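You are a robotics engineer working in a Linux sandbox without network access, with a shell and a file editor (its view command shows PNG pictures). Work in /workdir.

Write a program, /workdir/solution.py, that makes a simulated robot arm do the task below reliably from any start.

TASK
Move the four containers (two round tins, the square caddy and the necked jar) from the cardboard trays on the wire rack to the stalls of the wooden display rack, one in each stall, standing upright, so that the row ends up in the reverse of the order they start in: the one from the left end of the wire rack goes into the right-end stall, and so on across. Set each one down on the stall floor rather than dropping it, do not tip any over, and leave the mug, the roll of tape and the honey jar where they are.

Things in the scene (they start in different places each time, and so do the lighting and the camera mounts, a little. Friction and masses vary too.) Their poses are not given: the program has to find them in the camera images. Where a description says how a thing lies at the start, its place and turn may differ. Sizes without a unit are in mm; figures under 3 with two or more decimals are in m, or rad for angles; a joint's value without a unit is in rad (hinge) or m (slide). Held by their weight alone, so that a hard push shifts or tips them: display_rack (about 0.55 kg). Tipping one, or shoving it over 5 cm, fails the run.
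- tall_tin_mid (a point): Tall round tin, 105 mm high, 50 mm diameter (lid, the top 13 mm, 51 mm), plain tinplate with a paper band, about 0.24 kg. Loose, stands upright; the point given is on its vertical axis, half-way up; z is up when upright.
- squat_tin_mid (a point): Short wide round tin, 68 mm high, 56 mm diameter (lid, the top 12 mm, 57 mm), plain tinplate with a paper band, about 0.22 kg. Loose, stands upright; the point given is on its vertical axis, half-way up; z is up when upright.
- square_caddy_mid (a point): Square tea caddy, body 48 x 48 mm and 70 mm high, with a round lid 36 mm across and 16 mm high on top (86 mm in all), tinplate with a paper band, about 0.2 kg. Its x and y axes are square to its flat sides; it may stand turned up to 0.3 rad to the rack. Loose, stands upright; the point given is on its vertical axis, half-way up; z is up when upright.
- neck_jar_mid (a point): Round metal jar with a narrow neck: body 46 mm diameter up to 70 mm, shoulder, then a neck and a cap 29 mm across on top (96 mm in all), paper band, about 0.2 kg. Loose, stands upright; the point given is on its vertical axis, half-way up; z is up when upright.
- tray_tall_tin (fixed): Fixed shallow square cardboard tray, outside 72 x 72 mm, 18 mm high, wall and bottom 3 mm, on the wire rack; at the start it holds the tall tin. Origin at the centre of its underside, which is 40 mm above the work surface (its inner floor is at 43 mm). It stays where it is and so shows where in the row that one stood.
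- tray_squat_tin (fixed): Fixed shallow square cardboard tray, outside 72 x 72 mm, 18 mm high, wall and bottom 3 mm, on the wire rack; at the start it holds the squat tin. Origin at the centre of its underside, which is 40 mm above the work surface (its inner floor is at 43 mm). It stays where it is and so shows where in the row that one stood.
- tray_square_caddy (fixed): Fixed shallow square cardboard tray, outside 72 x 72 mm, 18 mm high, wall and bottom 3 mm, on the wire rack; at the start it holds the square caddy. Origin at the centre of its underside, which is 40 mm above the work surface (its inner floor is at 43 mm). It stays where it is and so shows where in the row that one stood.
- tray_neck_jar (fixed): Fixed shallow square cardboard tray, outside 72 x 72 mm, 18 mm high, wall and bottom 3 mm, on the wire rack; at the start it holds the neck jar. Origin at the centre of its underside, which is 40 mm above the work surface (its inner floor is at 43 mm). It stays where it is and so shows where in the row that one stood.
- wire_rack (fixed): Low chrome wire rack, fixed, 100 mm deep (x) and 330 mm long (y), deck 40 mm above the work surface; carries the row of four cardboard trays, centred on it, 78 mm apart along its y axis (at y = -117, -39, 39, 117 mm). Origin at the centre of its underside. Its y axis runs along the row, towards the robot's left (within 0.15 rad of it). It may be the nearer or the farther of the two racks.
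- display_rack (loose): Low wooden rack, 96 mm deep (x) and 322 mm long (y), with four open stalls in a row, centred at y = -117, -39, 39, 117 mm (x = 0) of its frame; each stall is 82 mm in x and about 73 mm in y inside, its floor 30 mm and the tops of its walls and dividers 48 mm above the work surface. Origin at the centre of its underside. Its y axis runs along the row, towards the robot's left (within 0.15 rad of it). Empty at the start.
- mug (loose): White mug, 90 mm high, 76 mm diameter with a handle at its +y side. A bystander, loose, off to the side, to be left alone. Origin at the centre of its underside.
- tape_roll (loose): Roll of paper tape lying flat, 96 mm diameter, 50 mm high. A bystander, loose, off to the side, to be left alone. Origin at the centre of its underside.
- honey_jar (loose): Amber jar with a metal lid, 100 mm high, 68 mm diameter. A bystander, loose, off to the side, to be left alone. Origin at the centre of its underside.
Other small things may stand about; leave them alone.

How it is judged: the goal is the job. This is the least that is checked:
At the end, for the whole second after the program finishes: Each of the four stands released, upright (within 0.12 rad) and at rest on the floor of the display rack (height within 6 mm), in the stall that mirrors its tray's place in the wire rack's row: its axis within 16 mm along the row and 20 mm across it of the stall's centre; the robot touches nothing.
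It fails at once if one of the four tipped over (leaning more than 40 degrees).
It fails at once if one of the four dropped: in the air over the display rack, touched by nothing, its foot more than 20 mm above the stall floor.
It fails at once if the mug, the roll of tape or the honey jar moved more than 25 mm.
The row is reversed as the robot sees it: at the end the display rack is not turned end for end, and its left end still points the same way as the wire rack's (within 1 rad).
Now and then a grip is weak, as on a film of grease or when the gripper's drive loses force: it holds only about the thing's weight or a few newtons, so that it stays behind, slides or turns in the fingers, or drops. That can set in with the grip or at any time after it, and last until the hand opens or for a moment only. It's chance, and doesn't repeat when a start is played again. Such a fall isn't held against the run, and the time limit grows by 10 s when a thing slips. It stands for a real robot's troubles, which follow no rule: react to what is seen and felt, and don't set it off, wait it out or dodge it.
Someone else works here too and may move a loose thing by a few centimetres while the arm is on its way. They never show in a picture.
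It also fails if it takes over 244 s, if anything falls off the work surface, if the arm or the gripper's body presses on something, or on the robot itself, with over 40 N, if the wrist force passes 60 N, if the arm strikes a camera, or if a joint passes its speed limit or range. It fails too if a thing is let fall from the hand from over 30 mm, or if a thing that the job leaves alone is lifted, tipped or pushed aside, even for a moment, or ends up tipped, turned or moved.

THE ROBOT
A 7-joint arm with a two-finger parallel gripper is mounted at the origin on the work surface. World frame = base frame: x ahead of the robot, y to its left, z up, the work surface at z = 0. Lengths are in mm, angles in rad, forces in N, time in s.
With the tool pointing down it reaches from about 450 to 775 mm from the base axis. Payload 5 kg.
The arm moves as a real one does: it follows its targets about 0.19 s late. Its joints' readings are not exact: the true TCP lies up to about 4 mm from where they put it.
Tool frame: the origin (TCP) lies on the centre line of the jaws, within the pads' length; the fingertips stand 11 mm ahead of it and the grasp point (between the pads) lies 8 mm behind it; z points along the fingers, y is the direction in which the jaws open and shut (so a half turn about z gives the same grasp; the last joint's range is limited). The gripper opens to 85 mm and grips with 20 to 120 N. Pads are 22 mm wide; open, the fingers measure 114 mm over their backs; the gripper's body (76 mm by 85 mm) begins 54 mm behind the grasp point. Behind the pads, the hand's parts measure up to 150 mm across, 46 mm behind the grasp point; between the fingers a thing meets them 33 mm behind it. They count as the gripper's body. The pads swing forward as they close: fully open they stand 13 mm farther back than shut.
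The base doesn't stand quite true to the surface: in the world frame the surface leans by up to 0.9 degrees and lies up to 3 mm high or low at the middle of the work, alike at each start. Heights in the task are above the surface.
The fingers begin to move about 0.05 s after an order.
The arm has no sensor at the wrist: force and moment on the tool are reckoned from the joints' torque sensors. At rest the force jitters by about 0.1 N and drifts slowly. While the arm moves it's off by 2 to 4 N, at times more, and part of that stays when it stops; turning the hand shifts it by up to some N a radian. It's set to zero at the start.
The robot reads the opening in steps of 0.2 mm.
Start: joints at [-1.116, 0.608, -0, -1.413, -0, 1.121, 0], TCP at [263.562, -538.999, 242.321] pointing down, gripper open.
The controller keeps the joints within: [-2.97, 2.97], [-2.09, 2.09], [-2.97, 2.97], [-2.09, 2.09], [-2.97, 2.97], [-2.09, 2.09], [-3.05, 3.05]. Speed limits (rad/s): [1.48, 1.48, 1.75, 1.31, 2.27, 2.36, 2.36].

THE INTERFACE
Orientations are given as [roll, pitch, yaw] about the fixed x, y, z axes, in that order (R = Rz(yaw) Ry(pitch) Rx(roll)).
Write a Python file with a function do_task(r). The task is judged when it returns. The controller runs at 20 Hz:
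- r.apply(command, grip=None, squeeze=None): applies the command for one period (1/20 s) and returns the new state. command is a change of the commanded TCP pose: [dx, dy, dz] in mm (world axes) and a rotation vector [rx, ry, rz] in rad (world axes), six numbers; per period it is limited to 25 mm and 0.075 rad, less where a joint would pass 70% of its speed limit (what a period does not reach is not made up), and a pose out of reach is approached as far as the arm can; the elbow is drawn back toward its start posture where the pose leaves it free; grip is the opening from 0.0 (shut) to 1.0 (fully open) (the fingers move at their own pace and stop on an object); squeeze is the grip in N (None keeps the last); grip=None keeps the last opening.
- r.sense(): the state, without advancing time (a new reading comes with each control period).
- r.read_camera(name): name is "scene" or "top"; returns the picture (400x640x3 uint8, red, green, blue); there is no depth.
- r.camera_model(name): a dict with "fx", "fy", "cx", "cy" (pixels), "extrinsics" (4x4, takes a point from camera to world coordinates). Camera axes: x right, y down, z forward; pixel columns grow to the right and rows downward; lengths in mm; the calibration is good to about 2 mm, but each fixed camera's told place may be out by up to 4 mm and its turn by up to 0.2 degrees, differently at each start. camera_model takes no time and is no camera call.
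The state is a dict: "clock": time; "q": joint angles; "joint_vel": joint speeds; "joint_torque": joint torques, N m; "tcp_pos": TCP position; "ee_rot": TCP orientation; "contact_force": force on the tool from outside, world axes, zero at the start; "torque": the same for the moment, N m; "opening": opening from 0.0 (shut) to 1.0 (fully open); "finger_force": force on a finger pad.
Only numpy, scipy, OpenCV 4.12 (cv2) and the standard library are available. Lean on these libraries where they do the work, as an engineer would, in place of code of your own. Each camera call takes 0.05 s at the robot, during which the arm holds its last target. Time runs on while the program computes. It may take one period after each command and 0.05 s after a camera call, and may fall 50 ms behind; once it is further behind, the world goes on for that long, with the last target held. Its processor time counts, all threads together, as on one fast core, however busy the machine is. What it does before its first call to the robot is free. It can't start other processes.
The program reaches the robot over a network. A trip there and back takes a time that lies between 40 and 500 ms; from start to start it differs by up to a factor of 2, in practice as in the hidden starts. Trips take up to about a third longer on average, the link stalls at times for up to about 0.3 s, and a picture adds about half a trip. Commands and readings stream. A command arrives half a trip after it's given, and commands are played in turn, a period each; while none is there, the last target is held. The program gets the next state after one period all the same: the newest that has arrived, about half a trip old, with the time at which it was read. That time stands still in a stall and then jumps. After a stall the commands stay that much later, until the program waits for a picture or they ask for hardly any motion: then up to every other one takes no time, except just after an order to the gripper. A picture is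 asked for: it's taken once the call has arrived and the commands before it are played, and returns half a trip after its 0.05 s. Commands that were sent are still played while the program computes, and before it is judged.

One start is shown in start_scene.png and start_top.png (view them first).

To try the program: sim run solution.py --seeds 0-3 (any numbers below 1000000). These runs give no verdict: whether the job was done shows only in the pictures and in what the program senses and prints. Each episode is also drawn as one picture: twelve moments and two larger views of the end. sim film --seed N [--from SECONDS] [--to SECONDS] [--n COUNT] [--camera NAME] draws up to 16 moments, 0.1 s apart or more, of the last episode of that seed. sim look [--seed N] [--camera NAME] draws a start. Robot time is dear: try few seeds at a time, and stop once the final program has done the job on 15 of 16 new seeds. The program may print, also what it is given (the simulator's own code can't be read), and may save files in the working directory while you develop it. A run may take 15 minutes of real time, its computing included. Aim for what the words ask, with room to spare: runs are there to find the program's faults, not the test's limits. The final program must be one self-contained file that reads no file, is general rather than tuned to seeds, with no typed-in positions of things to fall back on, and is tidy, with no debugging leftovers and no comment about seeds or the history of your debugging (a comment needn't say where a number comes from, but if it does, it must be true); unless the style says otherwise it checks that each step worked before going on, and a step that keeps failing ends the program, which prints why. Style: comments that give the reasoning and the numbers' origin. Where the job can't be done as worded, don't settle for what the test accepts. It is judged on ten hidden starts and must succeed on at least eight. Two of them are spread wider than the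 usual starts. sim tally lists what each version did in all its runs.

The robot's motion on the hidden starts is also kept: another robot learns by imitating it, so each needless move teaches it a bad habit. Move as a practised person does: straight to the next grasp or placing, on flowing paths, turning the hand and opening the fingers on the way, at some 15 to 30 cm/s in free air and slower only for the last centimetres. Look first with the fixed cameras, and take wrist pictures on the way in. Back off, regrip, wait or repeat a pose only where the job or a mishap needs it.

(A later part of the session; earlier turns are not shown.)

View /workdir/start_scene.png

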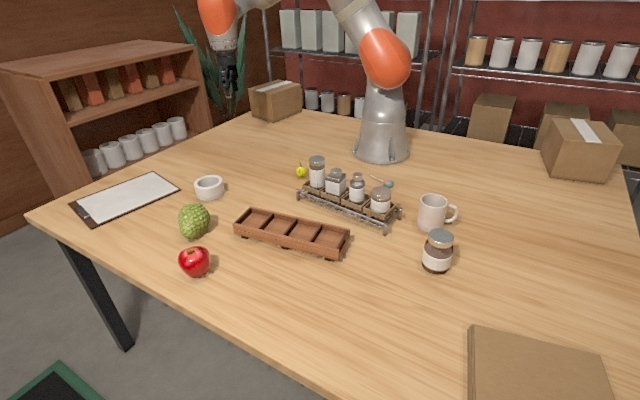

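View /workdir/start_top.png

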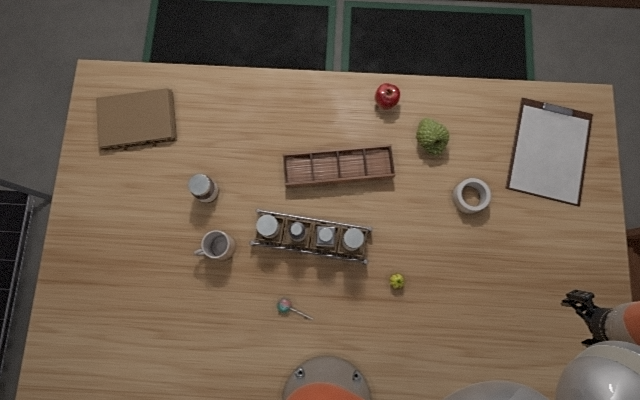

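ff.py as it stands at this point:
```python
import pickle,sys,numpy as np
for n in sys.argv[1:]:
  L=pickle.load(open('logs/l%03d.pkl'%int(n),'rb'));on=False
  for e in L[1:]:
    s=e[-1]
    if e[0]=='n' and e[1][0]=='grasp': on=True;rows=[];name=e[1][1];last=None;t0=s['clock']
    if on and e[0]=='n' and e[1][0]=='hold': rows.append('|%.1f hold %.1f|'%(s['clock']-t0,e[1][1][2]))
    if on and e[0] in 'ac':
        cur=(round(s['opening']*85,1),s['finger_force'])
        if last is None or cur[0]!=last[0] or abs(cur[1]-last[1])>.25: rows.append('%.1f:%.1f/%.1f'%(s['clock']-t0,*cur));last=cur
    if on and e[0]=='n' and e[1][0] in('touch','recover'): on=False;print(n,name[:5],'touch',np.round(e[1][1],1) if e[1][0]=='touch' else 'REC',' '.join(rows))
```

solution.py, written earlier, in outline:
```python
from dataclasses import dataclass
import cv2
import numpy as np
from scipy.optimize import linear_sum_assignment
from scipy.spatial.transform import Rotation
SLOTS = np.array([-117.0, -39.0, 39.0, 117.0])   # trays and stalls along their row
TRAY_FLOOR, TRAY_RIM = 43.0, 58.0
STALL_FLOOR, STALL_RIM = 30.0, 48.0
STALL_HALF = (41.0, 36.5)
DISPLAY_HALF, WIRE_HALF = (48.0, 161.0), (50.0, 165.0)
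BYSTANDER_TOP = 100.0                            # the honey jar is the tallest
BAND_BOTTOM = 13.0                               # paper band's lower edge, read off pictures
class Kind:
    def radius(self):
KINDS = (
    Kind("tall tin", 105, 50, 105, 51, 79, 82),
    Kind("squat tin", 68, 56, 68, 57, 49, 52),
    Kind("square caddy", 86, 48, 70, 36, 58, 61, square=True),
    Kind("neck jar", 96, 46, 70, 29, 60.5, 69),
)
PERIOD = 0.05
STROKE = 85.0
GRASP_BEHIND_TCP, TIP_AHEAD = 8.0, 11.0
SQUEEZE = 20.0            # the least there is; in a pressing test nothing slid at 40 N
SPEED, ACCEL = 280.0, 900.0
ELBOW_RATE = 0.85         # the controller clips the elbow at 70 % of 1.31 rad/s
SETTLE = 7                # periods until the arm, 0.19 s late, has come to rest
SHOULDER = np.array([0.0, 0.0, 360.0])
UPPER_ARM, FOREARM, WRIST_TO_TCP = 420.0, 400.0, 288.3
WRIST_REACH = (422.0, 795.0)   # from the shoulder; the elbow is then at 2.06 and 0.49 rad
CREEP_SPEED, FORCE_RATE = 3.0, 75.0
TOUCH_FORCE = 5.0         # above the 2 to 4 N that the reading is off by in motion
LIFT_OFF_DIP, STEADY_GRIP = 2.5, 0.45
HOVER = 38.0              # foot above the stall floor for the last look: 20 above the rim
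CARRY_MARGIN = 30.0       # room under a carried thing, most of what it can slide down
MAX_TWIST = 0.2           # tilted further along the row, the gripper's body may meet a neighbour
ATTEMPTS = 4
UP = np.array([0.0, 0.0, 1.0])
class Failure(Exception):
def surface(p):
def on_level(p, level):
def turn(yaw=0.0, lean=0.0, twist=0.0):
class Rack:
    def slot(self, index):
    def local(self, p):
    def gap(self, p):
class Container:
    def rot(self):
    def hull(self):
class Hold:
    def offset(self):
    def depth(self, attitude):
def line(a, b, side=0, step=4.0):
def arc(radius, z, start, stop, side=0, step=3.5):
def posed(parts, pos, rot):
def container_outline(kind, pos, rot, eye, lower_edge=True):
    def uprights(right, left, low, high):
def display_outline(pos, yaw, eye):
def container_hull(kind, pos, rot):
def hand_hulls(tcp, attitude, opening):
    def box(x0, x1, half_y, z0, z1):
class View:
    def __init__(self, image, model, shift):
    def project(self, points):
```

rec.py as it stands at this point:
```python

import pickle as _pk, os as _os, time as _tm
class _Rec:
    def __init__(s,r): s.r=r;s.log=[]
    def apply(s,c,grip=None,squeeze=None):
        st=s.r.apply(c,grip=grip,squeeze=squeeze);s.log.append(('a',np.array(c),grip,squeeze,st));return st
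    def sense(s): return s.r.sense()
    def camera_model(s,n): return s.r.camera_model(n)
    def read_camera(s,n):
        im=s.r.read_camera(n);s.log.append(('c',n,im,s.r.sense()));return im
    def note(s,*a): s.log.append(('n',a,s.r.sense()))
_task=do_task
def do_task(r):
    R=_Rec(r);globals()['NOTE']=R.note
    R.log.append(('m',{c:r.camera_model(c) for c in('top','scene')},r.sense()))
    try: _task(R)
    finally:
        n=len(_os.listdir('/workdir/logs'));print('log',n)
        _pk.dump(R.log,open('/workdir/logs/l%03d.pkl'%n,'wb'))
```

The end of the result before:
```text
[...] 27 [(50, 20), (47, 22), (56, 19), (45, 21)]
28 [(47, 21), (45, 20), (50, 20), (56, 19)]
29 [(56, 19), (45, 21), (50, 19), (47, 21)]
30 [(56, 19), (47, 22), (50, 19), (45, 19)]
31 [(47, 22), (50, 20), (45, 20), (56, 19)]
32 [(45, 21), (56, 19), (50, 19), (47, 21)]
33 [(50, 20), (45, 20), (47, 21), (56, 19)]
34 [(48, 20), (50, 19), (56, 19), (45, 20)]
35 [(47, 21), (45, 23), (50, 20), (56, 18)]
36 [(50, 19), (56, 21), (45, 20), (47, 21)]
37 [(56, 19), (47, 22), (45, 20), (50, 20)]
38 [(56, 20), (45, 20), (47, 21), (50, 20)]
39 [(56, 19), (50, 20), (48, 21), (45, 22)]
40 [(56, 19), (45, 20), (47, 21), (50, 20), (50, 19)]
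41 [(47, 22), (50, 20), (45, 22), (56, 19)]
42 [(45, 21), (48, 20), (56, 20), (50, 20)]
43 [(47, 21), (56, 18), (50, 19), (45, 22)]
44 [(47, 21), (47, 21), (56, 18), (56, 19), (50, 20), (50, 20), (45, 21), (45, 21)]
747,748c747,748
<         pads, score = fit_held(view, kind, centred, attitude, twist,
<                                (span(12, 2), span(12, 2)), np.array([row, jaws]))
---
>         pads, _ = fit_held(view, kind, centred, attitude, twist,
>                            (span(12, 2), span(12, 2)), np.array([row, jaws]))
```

```bash
cd /workdir && python3 - <<'E'
import pickle,numpy as np
for n in range(26,45):
  L=pickle.load(open('logs/l%03d.pkl'%n,'rb'));o=[]
  for i,e in enumerate(L):
    if e[0]=='n' and e[1][0]=='grasp':
        c=L[i-1][-1];j=i-2
        while L[j-1][0]=='a' and L[j-1][2]==0:j-=1
        o.append('%.2f/%.2f f%.0f/%.0f/%.0f'%(c['clock']-L[j][-1]['clock'],e[-1]['clock']-c['clock'],c['finger_force'],e[1][3],e[-1]['finger_force']))
  print(n,o)
L=pickle.load(open('logs/l044.pkl','rb'))
for e in L[1:]:
    s=e[-1]
    if 3.9<s['clock']<7: print(e[0],e[2] if e[0]=='a' else '',round(s['clock'],2),round(s['opening']*85,1),round(s['finger_force'],1),np.round(s['tcp_pos'][2],1))
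E
```

```text
26 ['0.83/0.00 f21/21/21', '0.88/0.00 f20/20/20', '0.87/0.00 f20/20/20', '0.82/0.00 f22/22/22']
27 ['1.14/0.00 f20/20/20', '1.00/0.00 f22/22/22', '0.98/0.00 f19/19/19', '0.95/0.00 f21/21/21']
28 ['0.85/0.00 f21/21/21', '0.90/0.00 f20/20/20', '0.86/0.00 f20/20/20', '0.87/0.00 f19/19/19']
29 ['0.92/0.00 f19/19/19', '0.97/0.00 f21/21/21', '1.06/0.00 f19/19/19', '0.98/0.00 f21/21/21']
30 ['1.00/0.00 f19/19/19', '0.94/0.00 f22/22/22', '0.86/0.00 f19/19/19', '0.98/0.00 f19/19/19']
31 ['0.91/0.00 f22/22/22', '0.88/0.00 f20/20/20', '0.88/0.00 f20/20/20', '0.88/0.00 f19/19/19']
32 ['0.99/0.00 f21/21/21', '1.03/0.00 f19/19/19', '1.02/0.00 f19/19/19', '1.02/0.00 f21/21/21']
33 ['0.97/0.00 f20/20/20', '0.99/0.00 f20/20/20', '1.01/0.00 f21/21/21', '0.95/0.00 f19/19/19']
34 ['0.92/0.00 f20/20/20', '1.01/0.00 f19/19/19', '0.91/0.00 f19/19/19', '0.93/0.00 f20/20/20']
35 ['1.17/0.00 f21/21/21', '1.13/0.00 f23/23/23', '1.16/0.00 f20/20/20', '1.19/0.00 f18/18/18']
36 ['1.18/0.00 f19/19/19', '1.01/0.00 f21/21/21', '1.22/0.00 f20/20/20', '1.07/0.00 f21/21/21']
37 ['1.17/0.00 f19/19/19', '1.13/0.00 f22/22/22', '1.26/0.00 f20/20/20', '1.12/0.00 f20/20/20']
38 ['0.99/0.00 f20/20/20', '0.93/0.00 f20/20/20', '0.94/0.00 f21/21/21', '0.91/0.00 f20/20/20']
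39 ['1.04/0.00 f19/19/19', '1.06/0.00 f20/20/20', '1.02/0.00 f21/21/21', '1.03/0.00 f22/22/22']
40 ['1.20/0.00 f19/19/19', '1.23/0.00 f20/20/20', '1.25/0.00 f21/21/21', '1.22/0.00 f20/20/20', '1.36/0.00 f19/19/19']
41 ['1.15/0.00 f22/22/22', '1.20/0.00 f20/20/20', '1.19/0.00 f22/22/22', '1.17/0.00 f19/19/19']
42 ['1.02/0.00 f21/21/21', '1.07/0.00 f20/20/20', '1.08/0.00 f20/20/20', '1.04/0.00 f20/20/20']
43 ['1.18/0.00 f21/21/21', '1.12/0.00 f18/18/18', '1.15/0.00 f19/19/19', '1.10/0.00 f22/22/22']
44 ['1.17/0.00 f21/21/21', '1.21/0.00 f21/21/21', '1.15/0.00 f18/18/18', '1.12/0.00 f19/19/19', '1.12/0.00 f20/20/20', '1.18/0.00 f20/20/20', '1.14/0.00 f21/21/21', '1.20/0.00 f21/21/21']
a 1.0 3.92 85.0 0.0 177.3
a 1.0 3.98 85.0 0.0 172.4
a 1.0 4.03 85.0 0.0 166.7
a 1.0 4.08 85.0 0.0 160.3
a 0.0 4.09 85.0 0.0 158.0
a 0.0 4.12 85.0 0.0 153.1
a 0.0 4.17 85.0 0.0 145.1
a 0.0 4.28 85.0 0.0 126.4
a 0.0 4.32 85.0 0.0 120.9
a 0.0 4.37 85.0 0.0 113.6
a 0.0 4.41 85.0 0.0 108.6
a 0.0 4.46 85.0 0.0 104.0
c  5.27 47.5 21.5 95.7
n  5.27 47.5 21.5 95.7
a 1.0 5.32 47.5 21.5 95.7
a 1.0 5.35 47.5 21.5 95.7
a 1.0 5.4 47.5 21.5 95.6
a 1.0 5.47 47.5 18.2 95.6
a 1.0 5.53 47.5 17.9 95.6
a 1.0 5.56 47.5 17.9 95.6
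a 0.0 5.61 47.5 17.9 95.6
a 0.0 5.66 47.5 17.9 95.6
a 0.0 5.71 47.5 17.9 95.6
a 0.0 5.71 47.5 17.9 95.6
a 0.0 5.71 47.5 17.9 95.6
a 0.0 5.86 58.0 0.0 95.6
a 0.0 5.91 65.3 0.0 95.6
a 0.0 5.96 72.3 0.0 95.6
c  6.82 47.5 20.7 95.7
n  6.82 47.5 20.7 95.7
n  6.82 47.5 20.7 95.7
n  6.87 47.5 20.7 95.7
a 0.0 6.92 47.5 20.7 95.7
```

```bash
cd /workdir && sim run dev.py --seeds 408-415 | grep -Ev "track|inhand|seen|drawn|display \["
```

```text
seed 408: ran (45.08 s, 1.82 s of it while the program computed)
  peaks (forces smoothed over 0.04 s; joint_speed as a share of its limit): {'wrist_N': 36.75, 'joint_speed': 0.64}; upsets: ['display_rack was moved 26 mm at 4.8 s']
  printed:
    5.8 grasp square caddy 47.451 20.617 [-1.7  1.2 10.8]
    the display rack has been moved
    9.7 hold [-0.   0.5  0.5] 0.0 0.182 False
    12.4 touch 0.057 6.311 0.615 False
    15.8 grasp squat tin 55.64 21.31 [-0.3 -0.6  2.3]
    18.9 hold [ 0.  -1.5 -1.5] 0.0 0.189 False
    21.1 touch 3.352 7.524 0.493 False
    26.1 grasp tall tin 50.1 19.541 [-0.2  0.8  8.7]
    29.4 hold [ 0.  -1.5  0. ] 0.0 0.217 False
    32.1 touch 0.233 5.943 0.472 False
    35.6 grasp neck jar 44.801 20.614 [-3.1 -0.7 10.6]
    38.7 hold [ 0.  -1.5  0.5] 0.0 0.26 False
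    41.4 touch 0.036 5.624 0.461 False
    done: all four stand in their stalls, in reverse order
    log 47
seed 409: ran (42.64 s, 1.68 s of it while the program computed)
  peaks (forces smoothed over 0.04 s; joint_speed as a share of its limit): {'wrist_N': 14.06, 'joint_speed': 0.64}
  printed:
    5.4 grasp tall tin 50.1 19.647 [0.8 1.2 7.4]
    8.6 hold [-0.  0.  1.] 0.0 0.238 False
    11.3 touch 0.276 7.012 0.313 False
    14.5 grasp neck jar 45.042 20.108 [-1.9 -0.6 11.5]
    17.9 hold [0.  1.5 2. ] 0.0 0.238 False
    20.7 touch -0.114 5.782 0.45 False
    24.1 grasp square caddy 47.451 21.214 [-1.5  1.6  8.6]
    26.9 hold [-0. -1.  1.] 0.0 0.253 False
    29.7 touch 0.062 8.876 0.179 False
    32.8 grasp squat tin 55.881 19.418 [-1.9 -0.9 11.8]
    36.1 hold [-0.  1.  1.] 0.0 0.226 False
    38.8 touch 0.018 5.769 0.411 False
    done: all four stand in their stalls, in reverse order
    log 46
seed 410: ran (41.1 s, 1.58 s of it while the program computed)
  peaks (forces smoothed over 0.04 s; joint_speed as a share of its limit): {'wrist_N': 14.83, 'joint_speed': 0.65}
  printed:
    5.1 grasp tall tin 50.1 19.185 [-3.8  0.5 12.3]
    8.6 hold [ 0.  -0.5  0.5] 0.0 0.2 False
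    11.0 touch 0.217 6.065 0.356 False
    14.4 grasp neck jar 44.801 20.657 [-1.8 -0.3 10.4]
    17.6 hold [ 0.  -2.  -0.5] 0.0 0.202 False
    20.3 touch 0.048 8.021 0.346 False
    23.6 grasp square caddy 47.451 22.499 [-1.7  0.1 13.7]
    26.5 hold [ 0. -1. -0.] 0.0 0.171 False
    29.1 touch 0.022 5.094 0.18 False
    32.2 grasp squat tin 55.881 18.973 [-3.3 -0.7 15.1]
    35.1 hold [ 0.  -0.5  1. ] 0.0 0.216 False
    37.7 touch 0.103 5.093 0.294 False
    done: all four stand in their stalls, in reverse order
    log 45
seed 411: ran (65.28 s, 2.35 s of it while the program computed)
  peaks (forces smoothed over 0.04 s; joint_speed as a share of its limit): {'wrist_N': 17.79, 'joint_speed': 0.64}; upsets: ['display_rack was moved 29 mm at 8.6 s']
  printed:
    5.9 grasp tall tin 50.1 19.987 [2.8 0.5 4.2]
    9.8 hold [ 0.   2.5 -0. ] 0.0 0.135 False
    the display rack has been moved
    11.9 hold [-0.   2.   0.5] 0.0 0.147 False
    15.6 touch 0.199 6.613 0.695 False
    19.1 grasp square caddy 47.692 20.203 [0.5 0.7 8.1]
    22.0 hold [  0.    3.5 -42. ] 0.28 0.083 False
    the square caddy has slipped: 42 mm down, turned 0.28 rad
    56.0 touch 11.109 4.687 9.893 False
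    63.7 search square caddy [384.   46.   28.7] 0.14 [389.   57.7  38. ] 0.179 [-1.3  3.9]
    stopped: the square caddy is not standing anywhere in reach; it may have fallen over
    log 48
seed 412: ran (44.52 s, 1.97 s of it while the program computed)
  peaks (forces smoothed over 0.04 s; joint_speed as a share of its limit): {'wrist_N': 16.97, 'joint_speed': 0.63}
  printed:
    4.6 grasp neck jar 45.042 19.626 [-4.2  1.5  9.9]
    8.3 hold [-0.  -0.   1.5] 0.0 0.205 False
    10.8 touch 0.335 11.32 0.0 False
    13.7 grasp tall tin 50.1 19.812 [-1.1 -0.4  7.2]
    16.6 hold [-0.   0.5  1. ] 0.0 0.208 False
    19.2 touch -0.003 6.414 0.15 False
    22.1 grasp squat tin 55.881 15.348 [-0.3 -1.   0.4]
    the squat tin is no longer in the hand
    27.7 grasp squat tin 55.881 19.354 [-3.6 -0.1 11.4]
    30.7 hold [0.  0.5 3.5] 0.0 0.216 False
    33.2 touch 0.297 5.692 0.156 False
    36.1 grasp square caddy 47.451 21.62 [-3.1  0.8  8.8]
    38.5 hold [-0.  5.  1.] 0.0 0.151 False
    41.1 touch 0.016 5.797 1.5 False
    done: all four stand in their stalls, in reverse order
    log 51
seed 413: ran (52.07 s, 1.94 s of it while the program computed)
  peaks (forces smoothed over 0.04 s; joint_speed as a share of its limit): {'wrist_N': 13.3, 'joint_speed': 0.65}; upsets: ['display_rack was moved 29 mm at 7.5 s']
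  printed:
    5.0 grasp tall tin 50.1 19.584 [-2.8  0.6  8. ]
    8.6 hold [ 0. -2. -3.] 0.0 0.16 False
    the display rack has been moved
    10.6 hold [-0.  -1.5 -2.5] 0.0 0.157 False
    13.9 touch 0.293 7.074 0.747 False
    17.3 grasp squat tin 55.881 19.044 [-3.7  0.5 13.2]
    20.5 hold [-0. -4. -1.] 0.0 0.125 False
    23.5 touch -0.028 5.279 0.994 False
    26.8 grasp square caddy 47.451 21.472 [-3.9  0.7 12.2]
    30.0 hold [-0.  -3.5 -2.5] 0.0 0.109 False
    33.4 touch 0.07 3.716 1.063 False
    36.8 grasp neck jar 44.801 21.61 [-3.5  0.8 11.8]
    39.9 hold [ -0.   -2.5 -14. ] 0.0 0.235 False
    the neck jar has slipped: 14 mm down, turned 0.00 rad
    48.5 touch -0.03 7.456 0.821 False
    done: all four stand in their stalls, in reverse order
    log 50
seed 414: ran (42.13 s, 1.67 s of it while the program computed)
  peaks (forces smoothed over 0.04 s; joint_speed as a share of its limit): {'wrist_N': 17.92, 'joint_speed': 0.64}
  printed:
    4.9 grasp squat tin 55.881 18.95 [-2.7 -0.  14.1]
    8.5 hold [ 0.   0.5 -2.5] 0.0 0.248 False
    11.8 touch 0.471 5.936 0.458 False
    15.0 grasp square caddy 47.692 21.109 [-1.  -0.6 14.3]
    18.1 hold [-0.  -1.5 -2. ] 0.0 0.2 False
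    21.4 touch -0.021 4.865 0.45 False
    24.4 grasp tall tin 50.1 19.332 [1.  0.8 9.7]
    27.6 hold [-0.   0.5  0.5] 0.0 0.255 False
    30.1 touch 0.258 6.54 0.548 False
    33.3 grasp neck jar 45.042 19.656 [-1.1 -0.4 11.7]
    35.9 hold [-0.   0.5  0. ] 0.0 0.216 False
    38.6 touch 0.073 7.755 0.266 False
    done: all four stand in their stalls, in reverse order
    log 49
seed 415: ran (38.45 s, 1.52 s of it while the program computed)
  peaks (forces smoothed over 0.04 s; joint_speed as a share of its limit): {'wrist_N': 18.76, 'joint_speed': 0.63}
  printed:
    4.6 grasp square caddy 47.451 21.685 [-1.9  0.5  7.5]
    8.0 hold [-0.   1.  -1.5] 0.0 0.115 False
    10.9 touch 0.253 4.202 0.3 False
    13.7 grasp tall tin 50.1 19.642 [-3.9  0.3  8.1]
    16.7 hold [ 0.  -0.5  1.5] 0.0 0.149 False
    19.2 touch 0.043 7.193 0.126 False
    22.1 grasp squat tin 55.881 19.126 [-3.4  0.8 12.7]
    25.0 hold [ 0.  -0.5 -0. ] 0.0 0.209 False
    27.5 touch 0.258 5.676 0.199 False
    30.3 grasp neck jar 44.801 20.198 [-4.5  0.7 13.3]
    32.6 hold [-0.   1.5  1. ] 0.0 0.199 False
    35.1 touch 0.058 7.321 0.477 False
    done: all four stand in their stalls, in reverse order
    log 52
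8 run
```

```bash
cd /workdir && python3 ff.py 47 48 50 51; ls *.py; cat > hv.py <<'E'
import pickle,sys,numpy as np,cv2
import solution as S
ims=[]
for n in sys.argv[1:]:
  L=pickle.load(open('logs/l%03d.pkl'%int(n),'rb'));M=L[0][1];row=[]
  for i,e in enumerate(L):
    if e[0]=='c' and e[1]=='scene' and i>3:
        v=S.View(e[2],M['scene'],np.zeros(3));u,w=v.project(np.array(e[3]['tcp_pos'])-[0,0,30]).astype(int)
        c=cv2.resize(e[2][max(w-45,0):w+55,u-45:u+45,::-1],(360,400),interpolation=cv2.INTER_CUBIC);cv2.putText(c,'%s %.1f'%(n,e[3]['clock']),(3,15),0,.5,(0,255,255));ims.append(c)
while len(ims)%5: ims.append(ims[0]*0)
cv2.imwrite('pics/hv.png',np.vstack([np.hstack(ims[i:i+5]) for i in range(0,len(ims),5)]))
E
python3 hv.py 48 50
```

View /workdir/pics/hv.png

```text
47 squar touch 0.1 0.2:47.5/20.6 0.8:47.5/21.0 |3.9 hold 0.5| 6.6:47.5/21.3 6.6:47.5/21.6
47 squat touch 3.4 0.2:55.6/21.3 0.7:55.6/21.6 |3.1 hold -1.5| 5.2:55.6/22.0
47 tall  touch 0.2 0.2:50.1/19.5 0.8:50.1/20.2 0.8:49.9/21.1 |3.3 hold 0.0|
47 neck  touch 0.0 0.1:44.8/20.6 |3.0 hold 0.5| 5.7:44.8/21.1
48 tall  touch 0.2 0.3:50.1/20.0 0.8:50.1/21.3 |3.9 hold -0.0| |6.0 hold 0.5|
48 squar touch 11.1 0.2:47.7/20.2 0.7:47.7/19.9 0.8:47.7/20.9 |3.0 hold -42.0| 36.8:47.7/21.2
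50 tall  touch 0.3 0.3:50.1/19.6 0.7:50.1/19.9 0.8:50.1/21.2 0.8:49.9/21.3 |3.7 hold -3.0| |5.6 hold -2.5|
50 squat touch -0.0 0.2:55.9/19.0 0.7:55.9/19.7 0.7:55.6/21.7 |3.2 hold -1.0|
50 squar touch 0.1 0.2:47.5/21.5 0.6:47.5/20.6 0.7:47.5/21.0 |3.1 hold -2.5| 6.6:47.5/21.5
50 neck  touch -0.0 0.2:44.8/21.6 0.6:44.8/20.9 |3.1 hold -14.0| 11.7:44.8/21.5
51 neck  touch 0.3 0.2:45.0/19.7 0.7:44.8/21.0 |3.6 hold 1.5| 6.1:44.8/21.9
51 tall  touch -0.0 0.2:50.1/19.8 0.6:50.1/20.5 0.6:49.9/21.3 |2.9 hold 1.0|
51 squat touch 0.3 0.2:55.9/19.4 0.6:55.9/20.9 0.6:55.6/21.9 |3.0 hold 3.5| 5.5:55.6/22.2
51 squar touch 0.0 0.2:47.5/21.6 0.6:47.5/21.3 0.6:47.5/20.9 |2.4 hold 1.0| 4.9:47.5/21.3
band.py
bench.py
bench2.py
bench3.py
bench4.py
bench5.py
cal.py
dev.py
dump.py
edgegroups.py
edit.py
ends.py
exp.py
exp_body.py
felt.py
ff.py
fing.py
hz.py
inj.py
inject.py
ov.py
ov2.py
peaks.py
probe.py
proto.py
proto_body.py
rec.py
regr.py
rk.py
rk2.py
seen.py
sh2.py
shots.py
solution.py
solution_v12.py
srch.py
stiff.py
td.py
tv.py
tv2.py
tv3.py
view.py
view2.py
view3.py
vis.py
work.py
```

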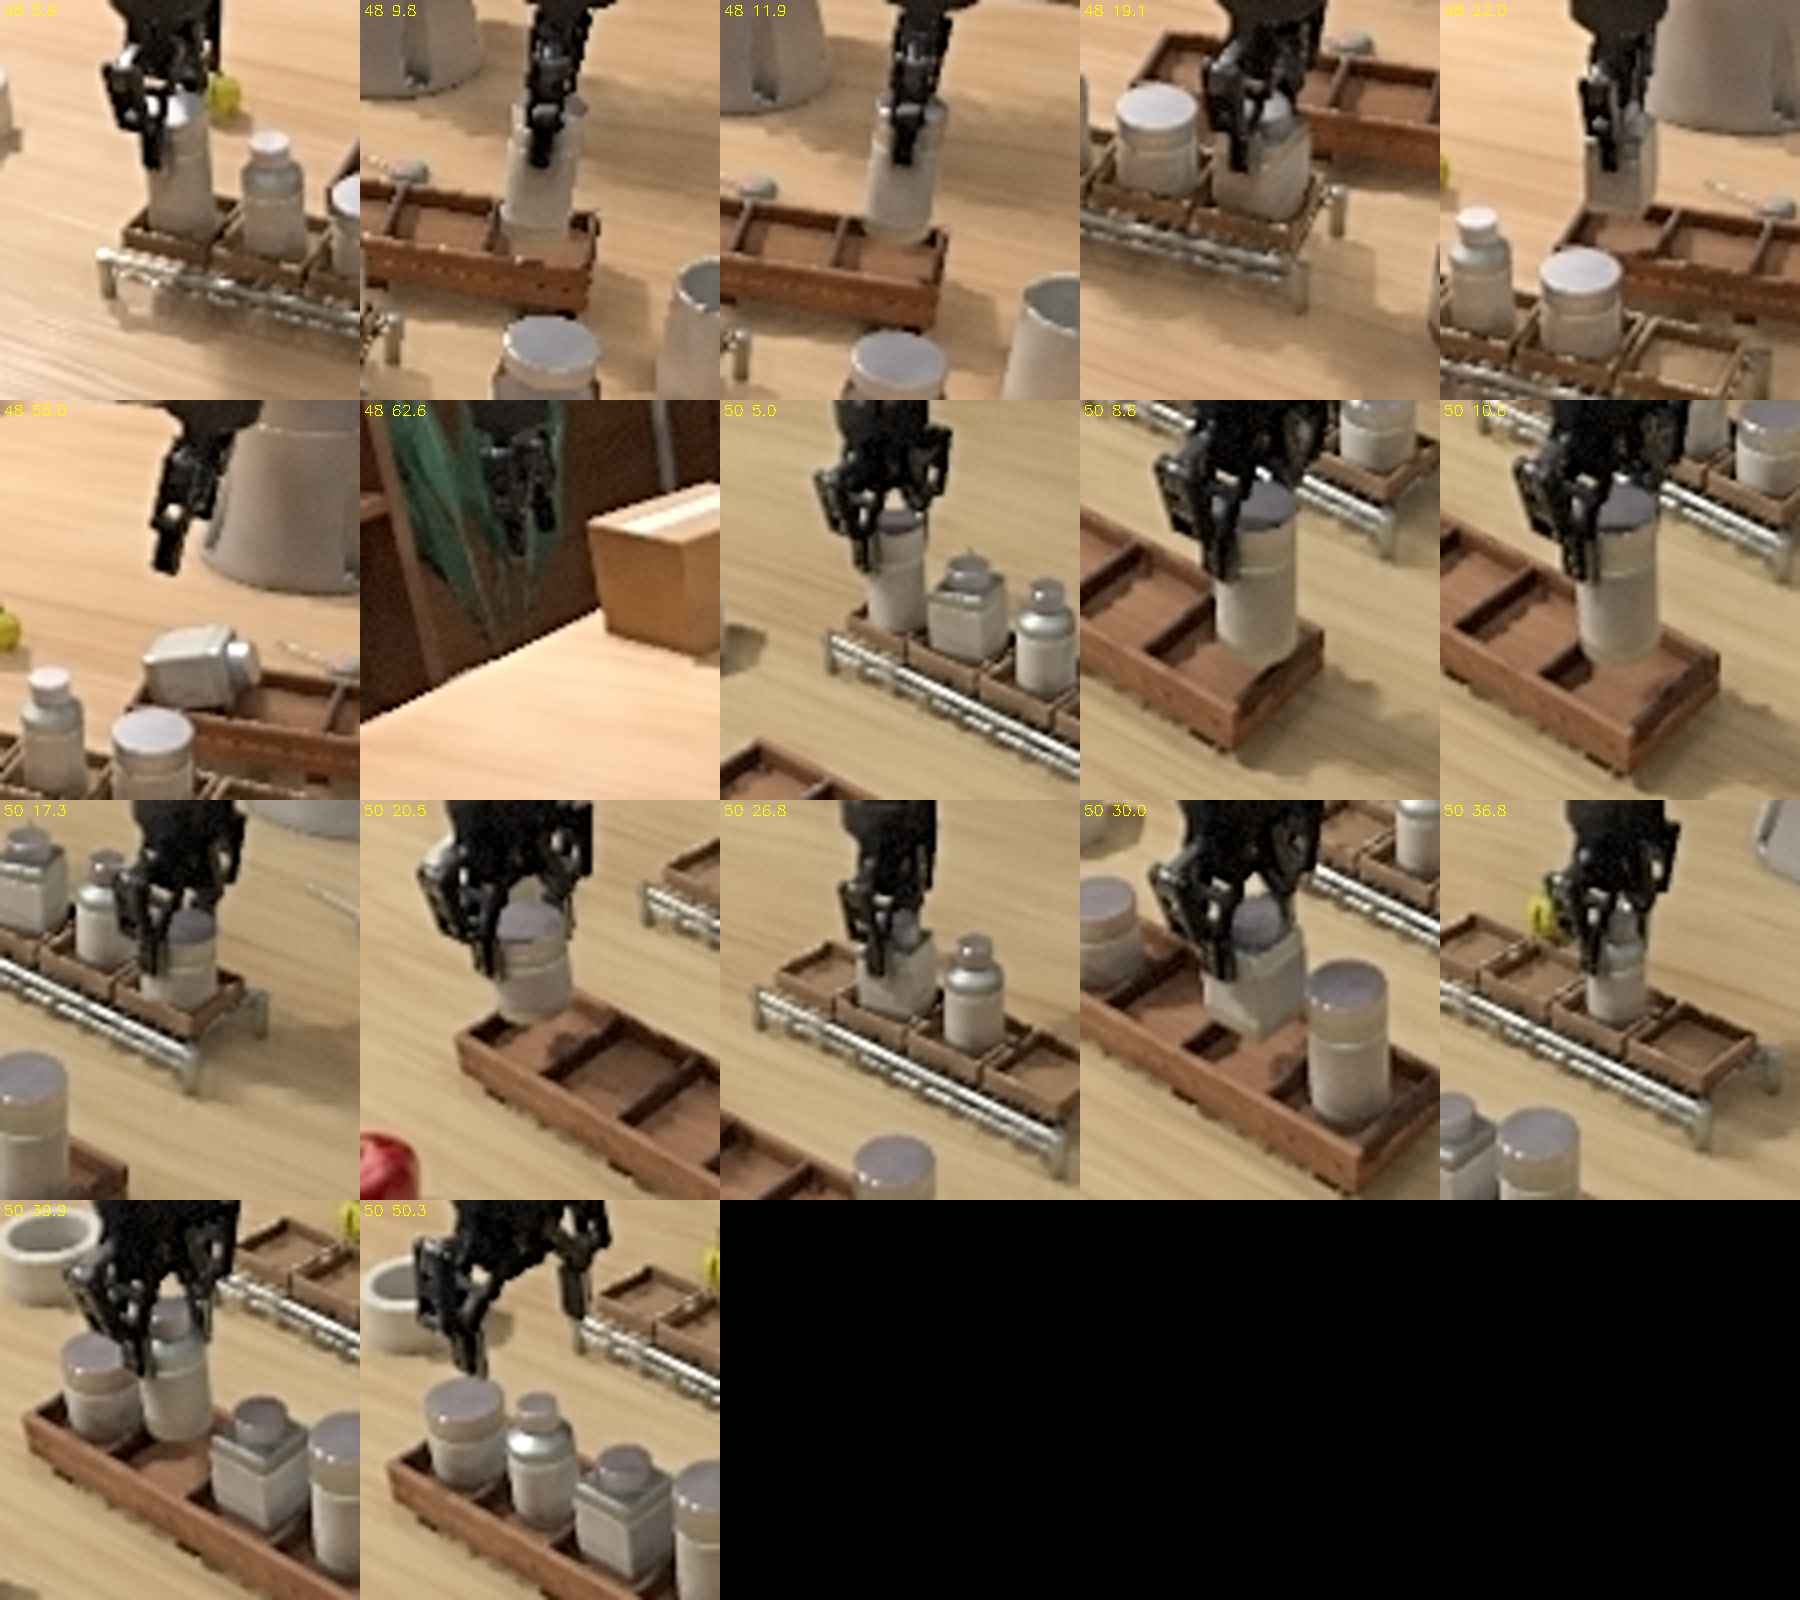

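```bash
cd /workdir && cat bench5.py; echo ------; cat bench4.py; echo -----; grep -n "DEBUG(" work.py; python3 - <<'E'
import pickle,numpy as np
for n in range(0,9):
  L=pickle.load(open('logs/l%03d.pkl'%n,'rb'))
  A=[e for e in L if e[0]=='a'];k=0;runs=[]
  for e in A:
    if np.abs(e[1]).max()<1e-9:k+=1
    else:
        if k>14:runs.append(k)
        k=0
  print(n,len(A),runs)
E
```

```text
import sys,pickle
from ov import *
import solution as S
TRUE={(11,0):8.5,(15,2):4.5,(16,0):2.5,(20,0):13.9,(25,1):5.3,(27,0):6.3,(27,3):12.9,(36,1):3.1,(38,1):2.8,(21,2):30.2,(22,3):23.9}
PAIRS=[]
for n in list(range(9,21))+list(range(25,41)):
    D=collect(n);i=-1
    for j,d in enumerate(D):
        if d['tag']=='inhand':
            i+=1;h=[]
            for e in D[j+1:]:
                if e['tag']!='hold':break
                h.append(e)
            if h and (n not in(21,22) or (n,i) in TRUE or (n==21 and i==3)): PAIRS.append((n,i,d,h[-1],TRUE.get((n,i),30.2 if n==21 else 0)))
PAIRS=[p for p in PAIRS if not(p[0]==21 and p[1]==2)]
np.set_printoptions(precision=2,suppress=True,linewidth=200)

rows=[];cur=None
for n,i,g,h,tr in PAIRS:
    if n!=cur: cur=n;b=0;P=2.5**2
    k=g['kind'];v=g['v'];att=g['att'];tcp=g['tcp'];v.ignore(hand_hulls(tcp,att,g['op']))
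    yaw=np.arctan2(att[1,0],att[0,0]);p0=on_level(tcp,43)+UP*k.width/2*np.hypot(*att[:2,2])+att@UP*k.grasp
    pads,s1=fit_held(v,k,p0,att,0.,(span(12,2),span(12,2)),turn(yaw).T[[1,0]]);gr=(pads-tcp)@att
    R=(3.5 if k.square else 1.8)**2;K=P/(P+R);inn=gr[0]-b;b+=K*inn;P=P*(1-K)+.5**2
    v=h['v'];att=h['att'];tcp=h['tcp'];v.ignore(hand_hulls(tcp,att,h['op']));row=[KINDS.index(k),inn]
    for ref in (gr,np.array([b,gr[1]/2,gr[2]])):
        p1,s2=fit_held(v,k,tcp+att@ref,att,0.,(span(6,2),np.arange(-2.-2*round(tr/2),5,2)),att.T[1:]);c=(p1-tcp)@att-ref;row+=[c[1],c[2]+tr]
    rows.append(row)
r=np.array(rows);print(len(r),r.mean(0),r.std(0),r.min(0),r.max(0),sep='\n')
for k in range(4): print(r[r[:,0]==k].mean(0),r[r[:,0]==k].std(0))
------
import sys,pickle
from ov import *
import solution as S
TRUE={(11,0):8.5,(15,2):4.5,(16,0):2.5,(20,0):13.9,(25,1):5.3,(27,0):6.3,(27,3):12.9,(21,2):30.2,(22,3):23.9}
PAIRS=[]
for n in list(range(9,21))+list(range(25,33))+[21,22]:
    D=collect(n);i=-1
    for j,d in enumerate(D):
        if d['tag']=='inhand':
            i+=1;h=[]
            for e in D[j+1:]:
                if e['tag']!='hold':break
                h.append(e)
            if h and (n not in(21,22) or (n,i) in TRUE or (n==21 and i==3)): PAIRS.append((n,i,d,h[-1],TRUE.get((n,i),30.2 if n==21 else 0)))
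PAIRS=[p for p in PAIRS if not(p[0]==21 and p[1]==2)]
np.set_printoptions(precision=2,suppress=True,linewidth=200)
def run(tag,show=False):
    rows=[];X={}
    for n,i,g,h,tr in PAIRS:
        k=g['kind'];v=g['v'];att=g['att'];tcp=g['tcp'];v.ignore(hand_hulls(tcp,att,g['op']))
        yaw=np.arctan2(att[1,0],att[0,0]);p0=on_level(tcp,43)+UP*k.width/2*np.hypot(*att[:2,2])+att@UP*k.grasp
        FOOT[0]=False
        pads,s1=fit_held(v,k,p0,att,0.,(span(12,2),span(12,2)),turn(yaw).T[[1,0]]);gr=(pads-tcp)@att;X.setdefault(n,[]).append(gr[0])
        v=h['v'];att=h['att'];tcp=h['tcp'];v.ignore(hand_hulls(tcp,att,h['op']));FOOT[0]=FOOT[1]
        p1,s2=fit_held(v,k,tcp+att@gr,att,0.,(span(6,2),np.arange(-40.,5,2)),att.T[1:])
        p2,s3=fit_held(v,k,tcp+att@gr,att,0.,(span(6,2),span(2,2)),att.T[1:])
        c=(p1-tcp)@att-gr;rows.append([n,i,KINDS.index(k),tr,c[1],c[2]+tr,s2,s2/max(s3,1e-3)])
    r=np.array(rows);ok=abs(r[:,5])<7
    print(tag,'gross',(~ok).sum(),'dy sd %.2f dz mean %.2f sd %.2f'%(r[ok,4].std(),r[ok,5].mean(),r[ok,5].std()),'n>4:',(abs(r[:,5]-r[ok,5].mean())>3.5).sum(),'xsd %.2f'%np.mean([np.std(x) for x in X.values()]))
    if show: print(r[(~ok)|(r[:,3]>0)|(r[:,7]>1.1)])
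FOOT=[False,False];OPT={'corner':False,'signed':0}
base=S.container_outline
def outline(kind,pos,rot,eye,lower_edge=True):
    E=base(kind,pos,rot,eye,lower_edge);z=(E[:,:3]-pos)@rot[:,2];flat=abs(E[:,3:6]@rot[:,2])<.5
    E[flat&((abs(z-kind.band_top)<.1)|(abs(z-BAND_BOTTOM)<.1)),6]*=2
    e=(eye-pos)@rot;r=kind.width/2
    if OPT['corner'] and kind.square:
        c=r*np.sign(e[:2]);E=np.vstack([E,posed([line([*c,BAND_BOTTOM],[*c,kind.band_top],0)],pos,rot)])
    if FOOT[0] and lower_edge:
        F=E[:len(z)][flat&(abs(z-BAND_BOTTOM)<.1)].copy();F[:,:3]-=rot[:,2]*BAND_BOTTOM;F[:,6]=1;E=np.vstack([E,F[::2]])
    return E
S.container_outline=outline
def score(self,o,sh):
    b,r,e=self.across(o,sh);s=o[:,6].astype(np.float32);band=abs(s)==2;s=np.sign(s)
    w=np.clip(1+25*(r-OPT['signed']*b*band)*s,0,1);size=np.sqrt(e+.06**2)
    return (((b*b+r*r)*(1+w)-e)/(size*np.sqrt(size))).mean(1)
View.container_score=score
print(len(PAIRS));run('base',True)
for c,sg,f in ((1,0,0),(0,1,0),(0,0,1),(1,1,0),(1,1,1),(1,2,0)):
    OPT.update(corner=c,signed=sg);FOOT[1]=f;run((c,sg,f),(c,sg,f)==(1,1,0))
-----
649:        DEBUG("survey", scores)
665:        DEBUG("display", pos, yaw, score)
711:        DEBUG("track", pos - rack.pos, yaw - rack.yaw, score, elsewhere[0] - rack.pos, elsewhere[2], seen)
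752:        DEBUG("inhand", (pads - tcp) @ attitude, score)
784:        DEBUG("hold", change, twist, score, felt)
798:        DEBUG("seen", item.kind.name, pos - near, score)
849:        DEBUG("search", kind.name, pos, upright, best[0], best[2], np.array(best[3]) * 10)
944:            DEBUG("grasp", kind.name, arm.opening, arm.pad_force, arm.state["contact_force"])
1022:        DEBUG("touch", height() - goal[2], arm.upward_force - unloaded, sideways, trouble())
0 327 [34, 15]
1 913 [34, 15, 28, 34, 15, 28, 34, 15]
2 1185 [34, 15, 28, 34, 15, 28, 34, 15, 28, 34, 15, 28]
3 342 [26, 128, 26]
4 503 [26, 128, 26, 128]
5 516 [26, 128, 26, 128]
6 289 []
7 316 []
8 377 []
```

```bash
cd /workdir && cat ov.py | head -50; cat > bench6.py <<'E'
from ov import *
TRUE={(11,0):8.5,(15,2):4.5,(16,0):2.5,(20,0):13.9,(25,1):5.3,(27,0):6.3,(27,3):12.9,(36,1):3.1,(38,1):2.8,(47,1):3.3,(22,3):23.9}
np.set_printoptions(precision=2,suppress=True,linewidth=200)
rows=[]
for n in list(range(9,21))+[22]+list(range(25,53)):
    D=collect(n);i=-1
    for j,g in enumerate(D):
        if g['tag']!='inhand':continue
        i+=1;H=[]
        for e in D[j+1:]:
            if e['tag']!='hold':break
            H.append(e)
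        if not H or (n==22 and i!=3):continue
        h=H[-1];tr=TRUE.get((n,i),0)
        k=g['kind'];v=g['v'];att=g['att'];tcp=g['tcp'];v.ignore(hand_hulls(tcp,att,g['op']))
        yaw=np.arctan2(att[1,0],att[0,0]);p0=on_level(tcp,43)+UP*k.width/2*np.hypot(*att[:2,2])+att@UP*k.grasp
        pads,s1=fit_held(v,k,p0,att,0.,(span(12,2),span(12,2)),turn(yaw).T[[1,0]]);gr=(pads-tcp)@att;gr[1]/=2
        v=h['v'];att=h['att'];tcp=h['tcp'];v.ignore(hand_hulls(tcp,att,h['op']))
        def fit(t,low):
            p,s=fit_held(v,k,tcp+att@gr,att,t,(span(6,2),np.arange(low,5,2)),att.T[1:]);return s,((p-tcp)@att-gr)[2],t
        low=-44. if h['op']<k.width-4 else -2*((k.shoulder-k.grasp+16)//2)
        a=fit(0,-2.);b=fit(0,low);c=max(fit(t,low) for t in span(.35,.07))
        rows.append([n,i,KINDS.index(k),tr,h['op'],a[0],b[0],b[1],*c])
r=np.array(rows);np.save('b6.npy',r);print(len(r))
print('n i kind true op null slideS dz twS dz tw')
print(r[(r[:,3]>0)|(r[:,8]>1.15*r[:,5])|(r[:,5]<.11)])
E
python3 bench6.py; python3 - <<'E'
import pickle,numpy as np
# settle after streamed moves: fit delay + second order to carry segments
from scipy.optimize import least_squares
from scipy import signal
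for n in (45,46,49,52):
  L=pickle.load(open('/workdir/logs/l%03d.pkl'%n,'rb'))
  i=[k for k,e in enumerate(L) if e[0]=='n' and e[1][0]=='hold'][0]
  A=[]
  for e in L[i:]:
    if e[0]=='c':break
    if e[0]=='a':A.append(e)
  z0=A[0][-1]['tcp_pos'][2];c=z0+np.cumsum([e[1][2] for e in A])
  print(n,'cmd ',np.round(c[:36],1));print('meas',[(round(e[-1]['clock']-A[0][-1]['clock'],2),round(e[-1]['tcp_pos'][2],2)) for e in A[8:42]])
E
```

```text
import pickle,sys
from solution import *
import solution as S
# collect (view, kind, tcp, attitude, opening, tag) for grasp and hover pictures
def collect(n):
    L=pickle.load(open('logs/l%03d.pkl'%n,'rb'));M=L[0][1];out=[];last=None
    class R:
        def __init__(s): s.c=[e for e in L if e[0]=='c']
        def sense(s): return L[0][2]
        def camera_model(s,c): return M[c]
        def read_camera(s,c): return s.c.pop(0)[2]
    S.DEBUG=lambda *a:None
    J=Job(R());J.survey()
    for e in L:
        if e[0]=='c': last=e
        if e[0]=='n' and e[1][0]=='grasp': kind=[k for k in KINDS if k.name==e[1][1]][0]
        if e[0]=='n' and e[1][0] in('inhand','hold'):
            J.arm.state=last[3];tcp,att=J.arm.measured();sh=J.camera_shift['scene'].copy()
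            if e[1][0]=='inhand' and __name__=='__main__':
                er=.6*e[1][1][0]*att[:,0]*[1,1,0];J.shift_camera('scene',tcp,-er);e=(e[0],(e[1][0],e[1][1]-[.6*e[1][1][0],0,0]))
            out.append(dict(v=View(last[2],M['scene'],J.camera_shift['scene']),img=last[2],kind=kind,tcp=tcp,att=att,op=J.arm.opening,tag=e[1][0],note=e[1]))
    return out
if __name__=='__main__':
  rows=[]
  for n in map(int,sys.argv[1:]):
    ims=[]
    for d in collect(n):
        v=d['v'];k=d['kind']
        if d["tag"]=="inhand": off=d["note"][1].copy()-UP*k.grasp;tw=0
        else: off=off+d['note'][1];tw=d['note'][2]
        rot=d['att']@turn(twist=tw);foot=d['tcp']+d['att']@(off+UP*k.grasp)-rot@(UP*k.grasp)
        u,w=v.project(foot+UP*55).astype(int);u0,w0=u-20,w-32;s=6
        im=cv2.resize(d['img'][w0:w0+60,u0:u0+40,::-1],None,fx=s,fy=s,interpolation=cv2.INTER_CUBIC)
        for p in v.project(container_outline(k,foot,rot,v.eye)[:,:3]): cv2.circle(im,tuple(np.round((p-[u0,w0]+.5)*s-.5).astype(int)),1,(0,255,0),-1)
        for h in hand_hulls(d['tcp']+d['att'][:,0]*off[0],d['att'],d['op']): cv2.polylines(im,[cv2.convexHull(np.round((v.project(h)-[u0,w0]+.5)*s).astype(np.int32))],True,(255,0,0))
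        ims.append(im)
    while len(ims)<8: ims.append(ims[0]*0)
    rows.append(np.hstack(ims[:8]))
  cv2.imwrite('pics/ov.png',np.vstack(rows))
157
n i kind true op null slideS dz twS dz tw
[[ 11.     0.     1.     8.5   55.64   0.08   0.19  -7.5    0.2   -8.5    0.07]
 [ 15.     1.     2.     0.    47.69   0.09   0.09   3.     0.09  -0.5    0.28]
 [ 15.     2.     1.     4.5   55.64   0.2    0.2   -0.5    0.2   -0.5    0.  ]
 [ 16.     0.     3.     2.5   44.56   0.24   0.24  -1.     0.24  -1.     0.  ]
 [ 17.     1.     3.     0.    44.56   0.11   0.11   1.5    0.13   1.    -0.07]
 [ 20.     0.     3.    13.9   43.84   0.04   0.31 -13.     0.31 -13.     0.  ]
 [ 22.     3.     3.    23.9   28.18   0.07   0.16 -25.     0.17 -25.5   -0.07]
 [ 25.     1.     2.     5.3   47.21   0.06   0.06  -2.5    0.06  -2.5    0.  ]
 [ 26.     3.     2.     0.    47.45   0.1    0.09  -2.     0.1    0.    -0.07]
 [ 27.     0.     0.     6.3   50.1    0.12   0.17  -5.5    0.17  -5.5    0.  ]
 [ 27.     1.     2.     0.    47.45   0.11   0.1    0.5    0.1    0.5    0.  ]
 [ 27.     3.     3.    12.9   43.84   0.04   0.2   -9.     0.2   -9.     0.  ]
 [ 33.     1.     3.     0.    44.8    0.14   0.14   2.5    0.16   1.5   -0.07]
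 [ 34.     0.     2.     0.    47.69   0.15   0.17  -6.5    0.19  -5.     0.07]
 [ 36.     1.     1.     3.1   55.64   0.18   0.17   0.5    0.17   0.5    0.  ]
 [ 38.     1.     3.     2.8   44.56   0.13   0.13  -1.     0.16  -1.5   -0.07]
 [ 47.     1.     1.     3.3   55.64   0.19   0.18  -2.5    0.18  -2.5    0.  ]
 [ 48.     1.     2.     0.    47.69   0.06   0.08  -6.     0.08  -6.     0.  ]
 [ 50.     2.     2.     0.    47.45   0.11   0.11  -3.     0.12  -4.5    0.07]
 [ 50.     3.     3.     0.    44.8    0.16   0.24 -11.     0.25  -8.    -0.07]]
45 cmd  [137.4 136.7 135.  132.6 129.6 125.8 121.3 116.8 112.9 109.7 107.1 105.3
 104.4 103.6 103.4 103.3 103.1 103.  102.8 102.7 102.5 102.4 102.2 102.1
 101.9 101.8 101.6 101.5 101.3 101.2 101.  100.9 100.7 100.6 100.4 100.3]
meas [(0.38, np.float64(138.05)), (0.43, np.float64(137.86)), (0.49, np.float64(137.3)), (0.57, np.float64(135.78)), (0.61, np.float64(134.43)), (0.63, np.float64(133.37)), (0.67, np.float64(131.77)), (0.73, np.float64(127.71)), (0.81, np.float64(122.28)), (0.84, np.float64(119.75)), (0.89, np.float64(116.22)), (0.92, np.float64(114.54)), (0.97, np.float64(111.63)), (1.06, np.float64(107.69)), (1.11, np.float64(106.19)), (1.16, np.float64(105.13)), (1.21, np.float64(104.45)), (1.27, np.float64(103.88)), (1.31, np.float64(103.56)), (1.35, np.float64(103.32)), (1.4, np.float64(103.09)), (1.46, np.float64(102.89)), (1.51, np.float64(102.69)), (1.56, np.float64(102.52)), (1.62, np.float64(102.35)), (1.66, np.float64(102.21)), (1.71, np.float64(102.03)), (1.76, np.float64(101.92)), (1.82, np.float64(101.77)), (1.86, np.float64(101.63)), (1.91, np.float64(101.47)), (1.93, np.float64(101.38)), (1.98, np.float64(101.2)), (2.06, np.float64(101.0))]
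46 cmd  [139.3 138.6 137.  134.6 131.5 127.7 123.3 118.7 114.8 111.6 109.1 107.2
 106.3 105.5 105.4 105.2 105.1 104.9 104.8 104.6 104.5 104.3 104.2 104.
 103.9 103.7 103.6 103.4 103.3 103.1 103.  102.8 102.7 102.5 102.4 102.2]
meas [(0.39, np.float64(140.06)), (0.45, np.float64(140.03)), (0.5, np.float64(140.03)), (0.56, np.float64(139.98)), (0.61, np.float64(139.76)), (0.66, np.float64(139.36)), (0.71, np.float64(138.62)), (0.75, np.float64(137.75)), (0.8, np.float64(136.2)), (0.85, np.float64(134.07)), (0.89, np.float64(131.74)), (0.94, np.float64(128.45)), (0.98, np.float64(126.03)), (1.03, np.float64(122.3)), (1.11, np.float64(116.45)), (1.16, np.float64(113.49)), (1.21, np.float64(111.07)), (1.26, np.float64(109.21)), (1.32, np.float64(107.68)), (1.37, np.float64(106.78)), (1.41, np.float64(106.23)), (1.46, np.float64(105.8)), (1.5, np.float64(105.5)), (1.55, np.float64(105.19)), (1.59, np.float64(105.02)), (1.64, np.float64(104.78)), (1.69, np.float64(104.61)), (1.76, np.float64(104.38)), (1.81, np.float64(104.23)), (1.81, np.float64(104.23)), (1.84, np.float64(104.13)), (1.89, np.float64(103.99)), (2.02, np.float64(103.64)), (2.06, np.float64(103.49))]
49 cmd  [108.4 107.7 105.9 103.3 100.   96.   91.3  87.1  83.7  81.   79.   78.
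  77.2  77.   76.9  76.7  76.6  76.4  76.3  76.1  76.   75.8  75.7  75.5
  75.4  75.2  75.1  74.9  74.8  74.6  74.5  74.3  74.2  74.   73.9  73.7]
meas [(0.4, np.float64(109.21)), (0.45, np.float64(109.16)), (0.5, np.float64(108.95)), (0.55, np.float64(108.55)), (0.59, np.float64(108.02)), (0.64, np.float64(107.04)), (0.67, np.float64(106.35)), (0.72, np.float64(104.62)), (0.76, np.float64(102.93)), (0.86, np.float64(97.18)), (0.91, np.float64(93.67)), (0.93, np.float64(92.5)), (0.98, np.float64(89.07)), (1.04, np.float64(85.03)), (1.09, np.float64(82.58)), (1.15, np.float64(80.54)), (1.18, np.float64(79.82)), (1.23, np.float64(78.78)), (1.31, np.float64(77.7)), (1.36, np.float64(77.28)), (1.38, np.float64(77.2)), (1.43, np.float64(76.87)), (1.47, np.float64(76.66)), (1.52, np.float64(76.49)), (1.55, np.float64(76.33)), (1.6, np.float64(76.13)), (1.7, np.float64(75.83)), (1.73, np.float64(75.7)), (1.78, np.float64(75.58)), (1.85, np.float64(75.33)), (1.89, np.float64(75.21)), (1.94, np.float64(75.01)), (1.98, np.float64(74.92)), (2.03, np.float64(74.78))]
52 cmd  [117.4 116.7 115.2 112.9 110.  106.4 102.1  97.8  94.   91.   88.5  86.7
  85.9  85.1  85.   84.8  84.7  84.5  84.4  84.2  84.1  83.9  83.8  83.6
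  83.5  83.3  83.2  83.   82.9  82.7  82.6  82.4  82.3  82.1  82.   81.8]
meas [(0.39, np.float64(117.98)), (0.45, np.float64(117.64)), (0.5, np.float64(117.0)), (0.54, np.float64(116.11)), (0.61, np.float64(113.94)), (0.66, np.float64(111.63)), (0.69, np.float64(109.8)), (0.74, np.float64(106.69)), (0.78, np.float64(103.92)), (0.85, np.float64(99.29)), (0.9, np.float64(96.01)), (0.95, np.float64(93.14)), (1.0, np.float64(90.79)), (1.05, np.float64(88.9)), (1.11, np.float64(87.31)), (1.16, np.float64(86.43)), (1.19, np.float64(85.98)), (1.25, np.float64(85.43)), (1.3, np.float64(85.06)), (1.35, np.float64(84.78)), (1.39, np.float64(84.6)), (1.43, np.float64(84.4)), (1.48, np.float64(84.24)), (1.55, np.float64(84.01)), (1.59, np.float64(83.89)), (1.64, np.float64(83.74)), (1.69, np.float64(83.58)), (1.74, np.float64(83.41)), (1.81, np.float64(83.23)), (1.84, np.float64(83.11)), (1.88, np.float64(83.0)), (1.93, np.float64(82.86)), (2.0, np.float64(82.66)), (2.06, np.float64(82.45))]
```

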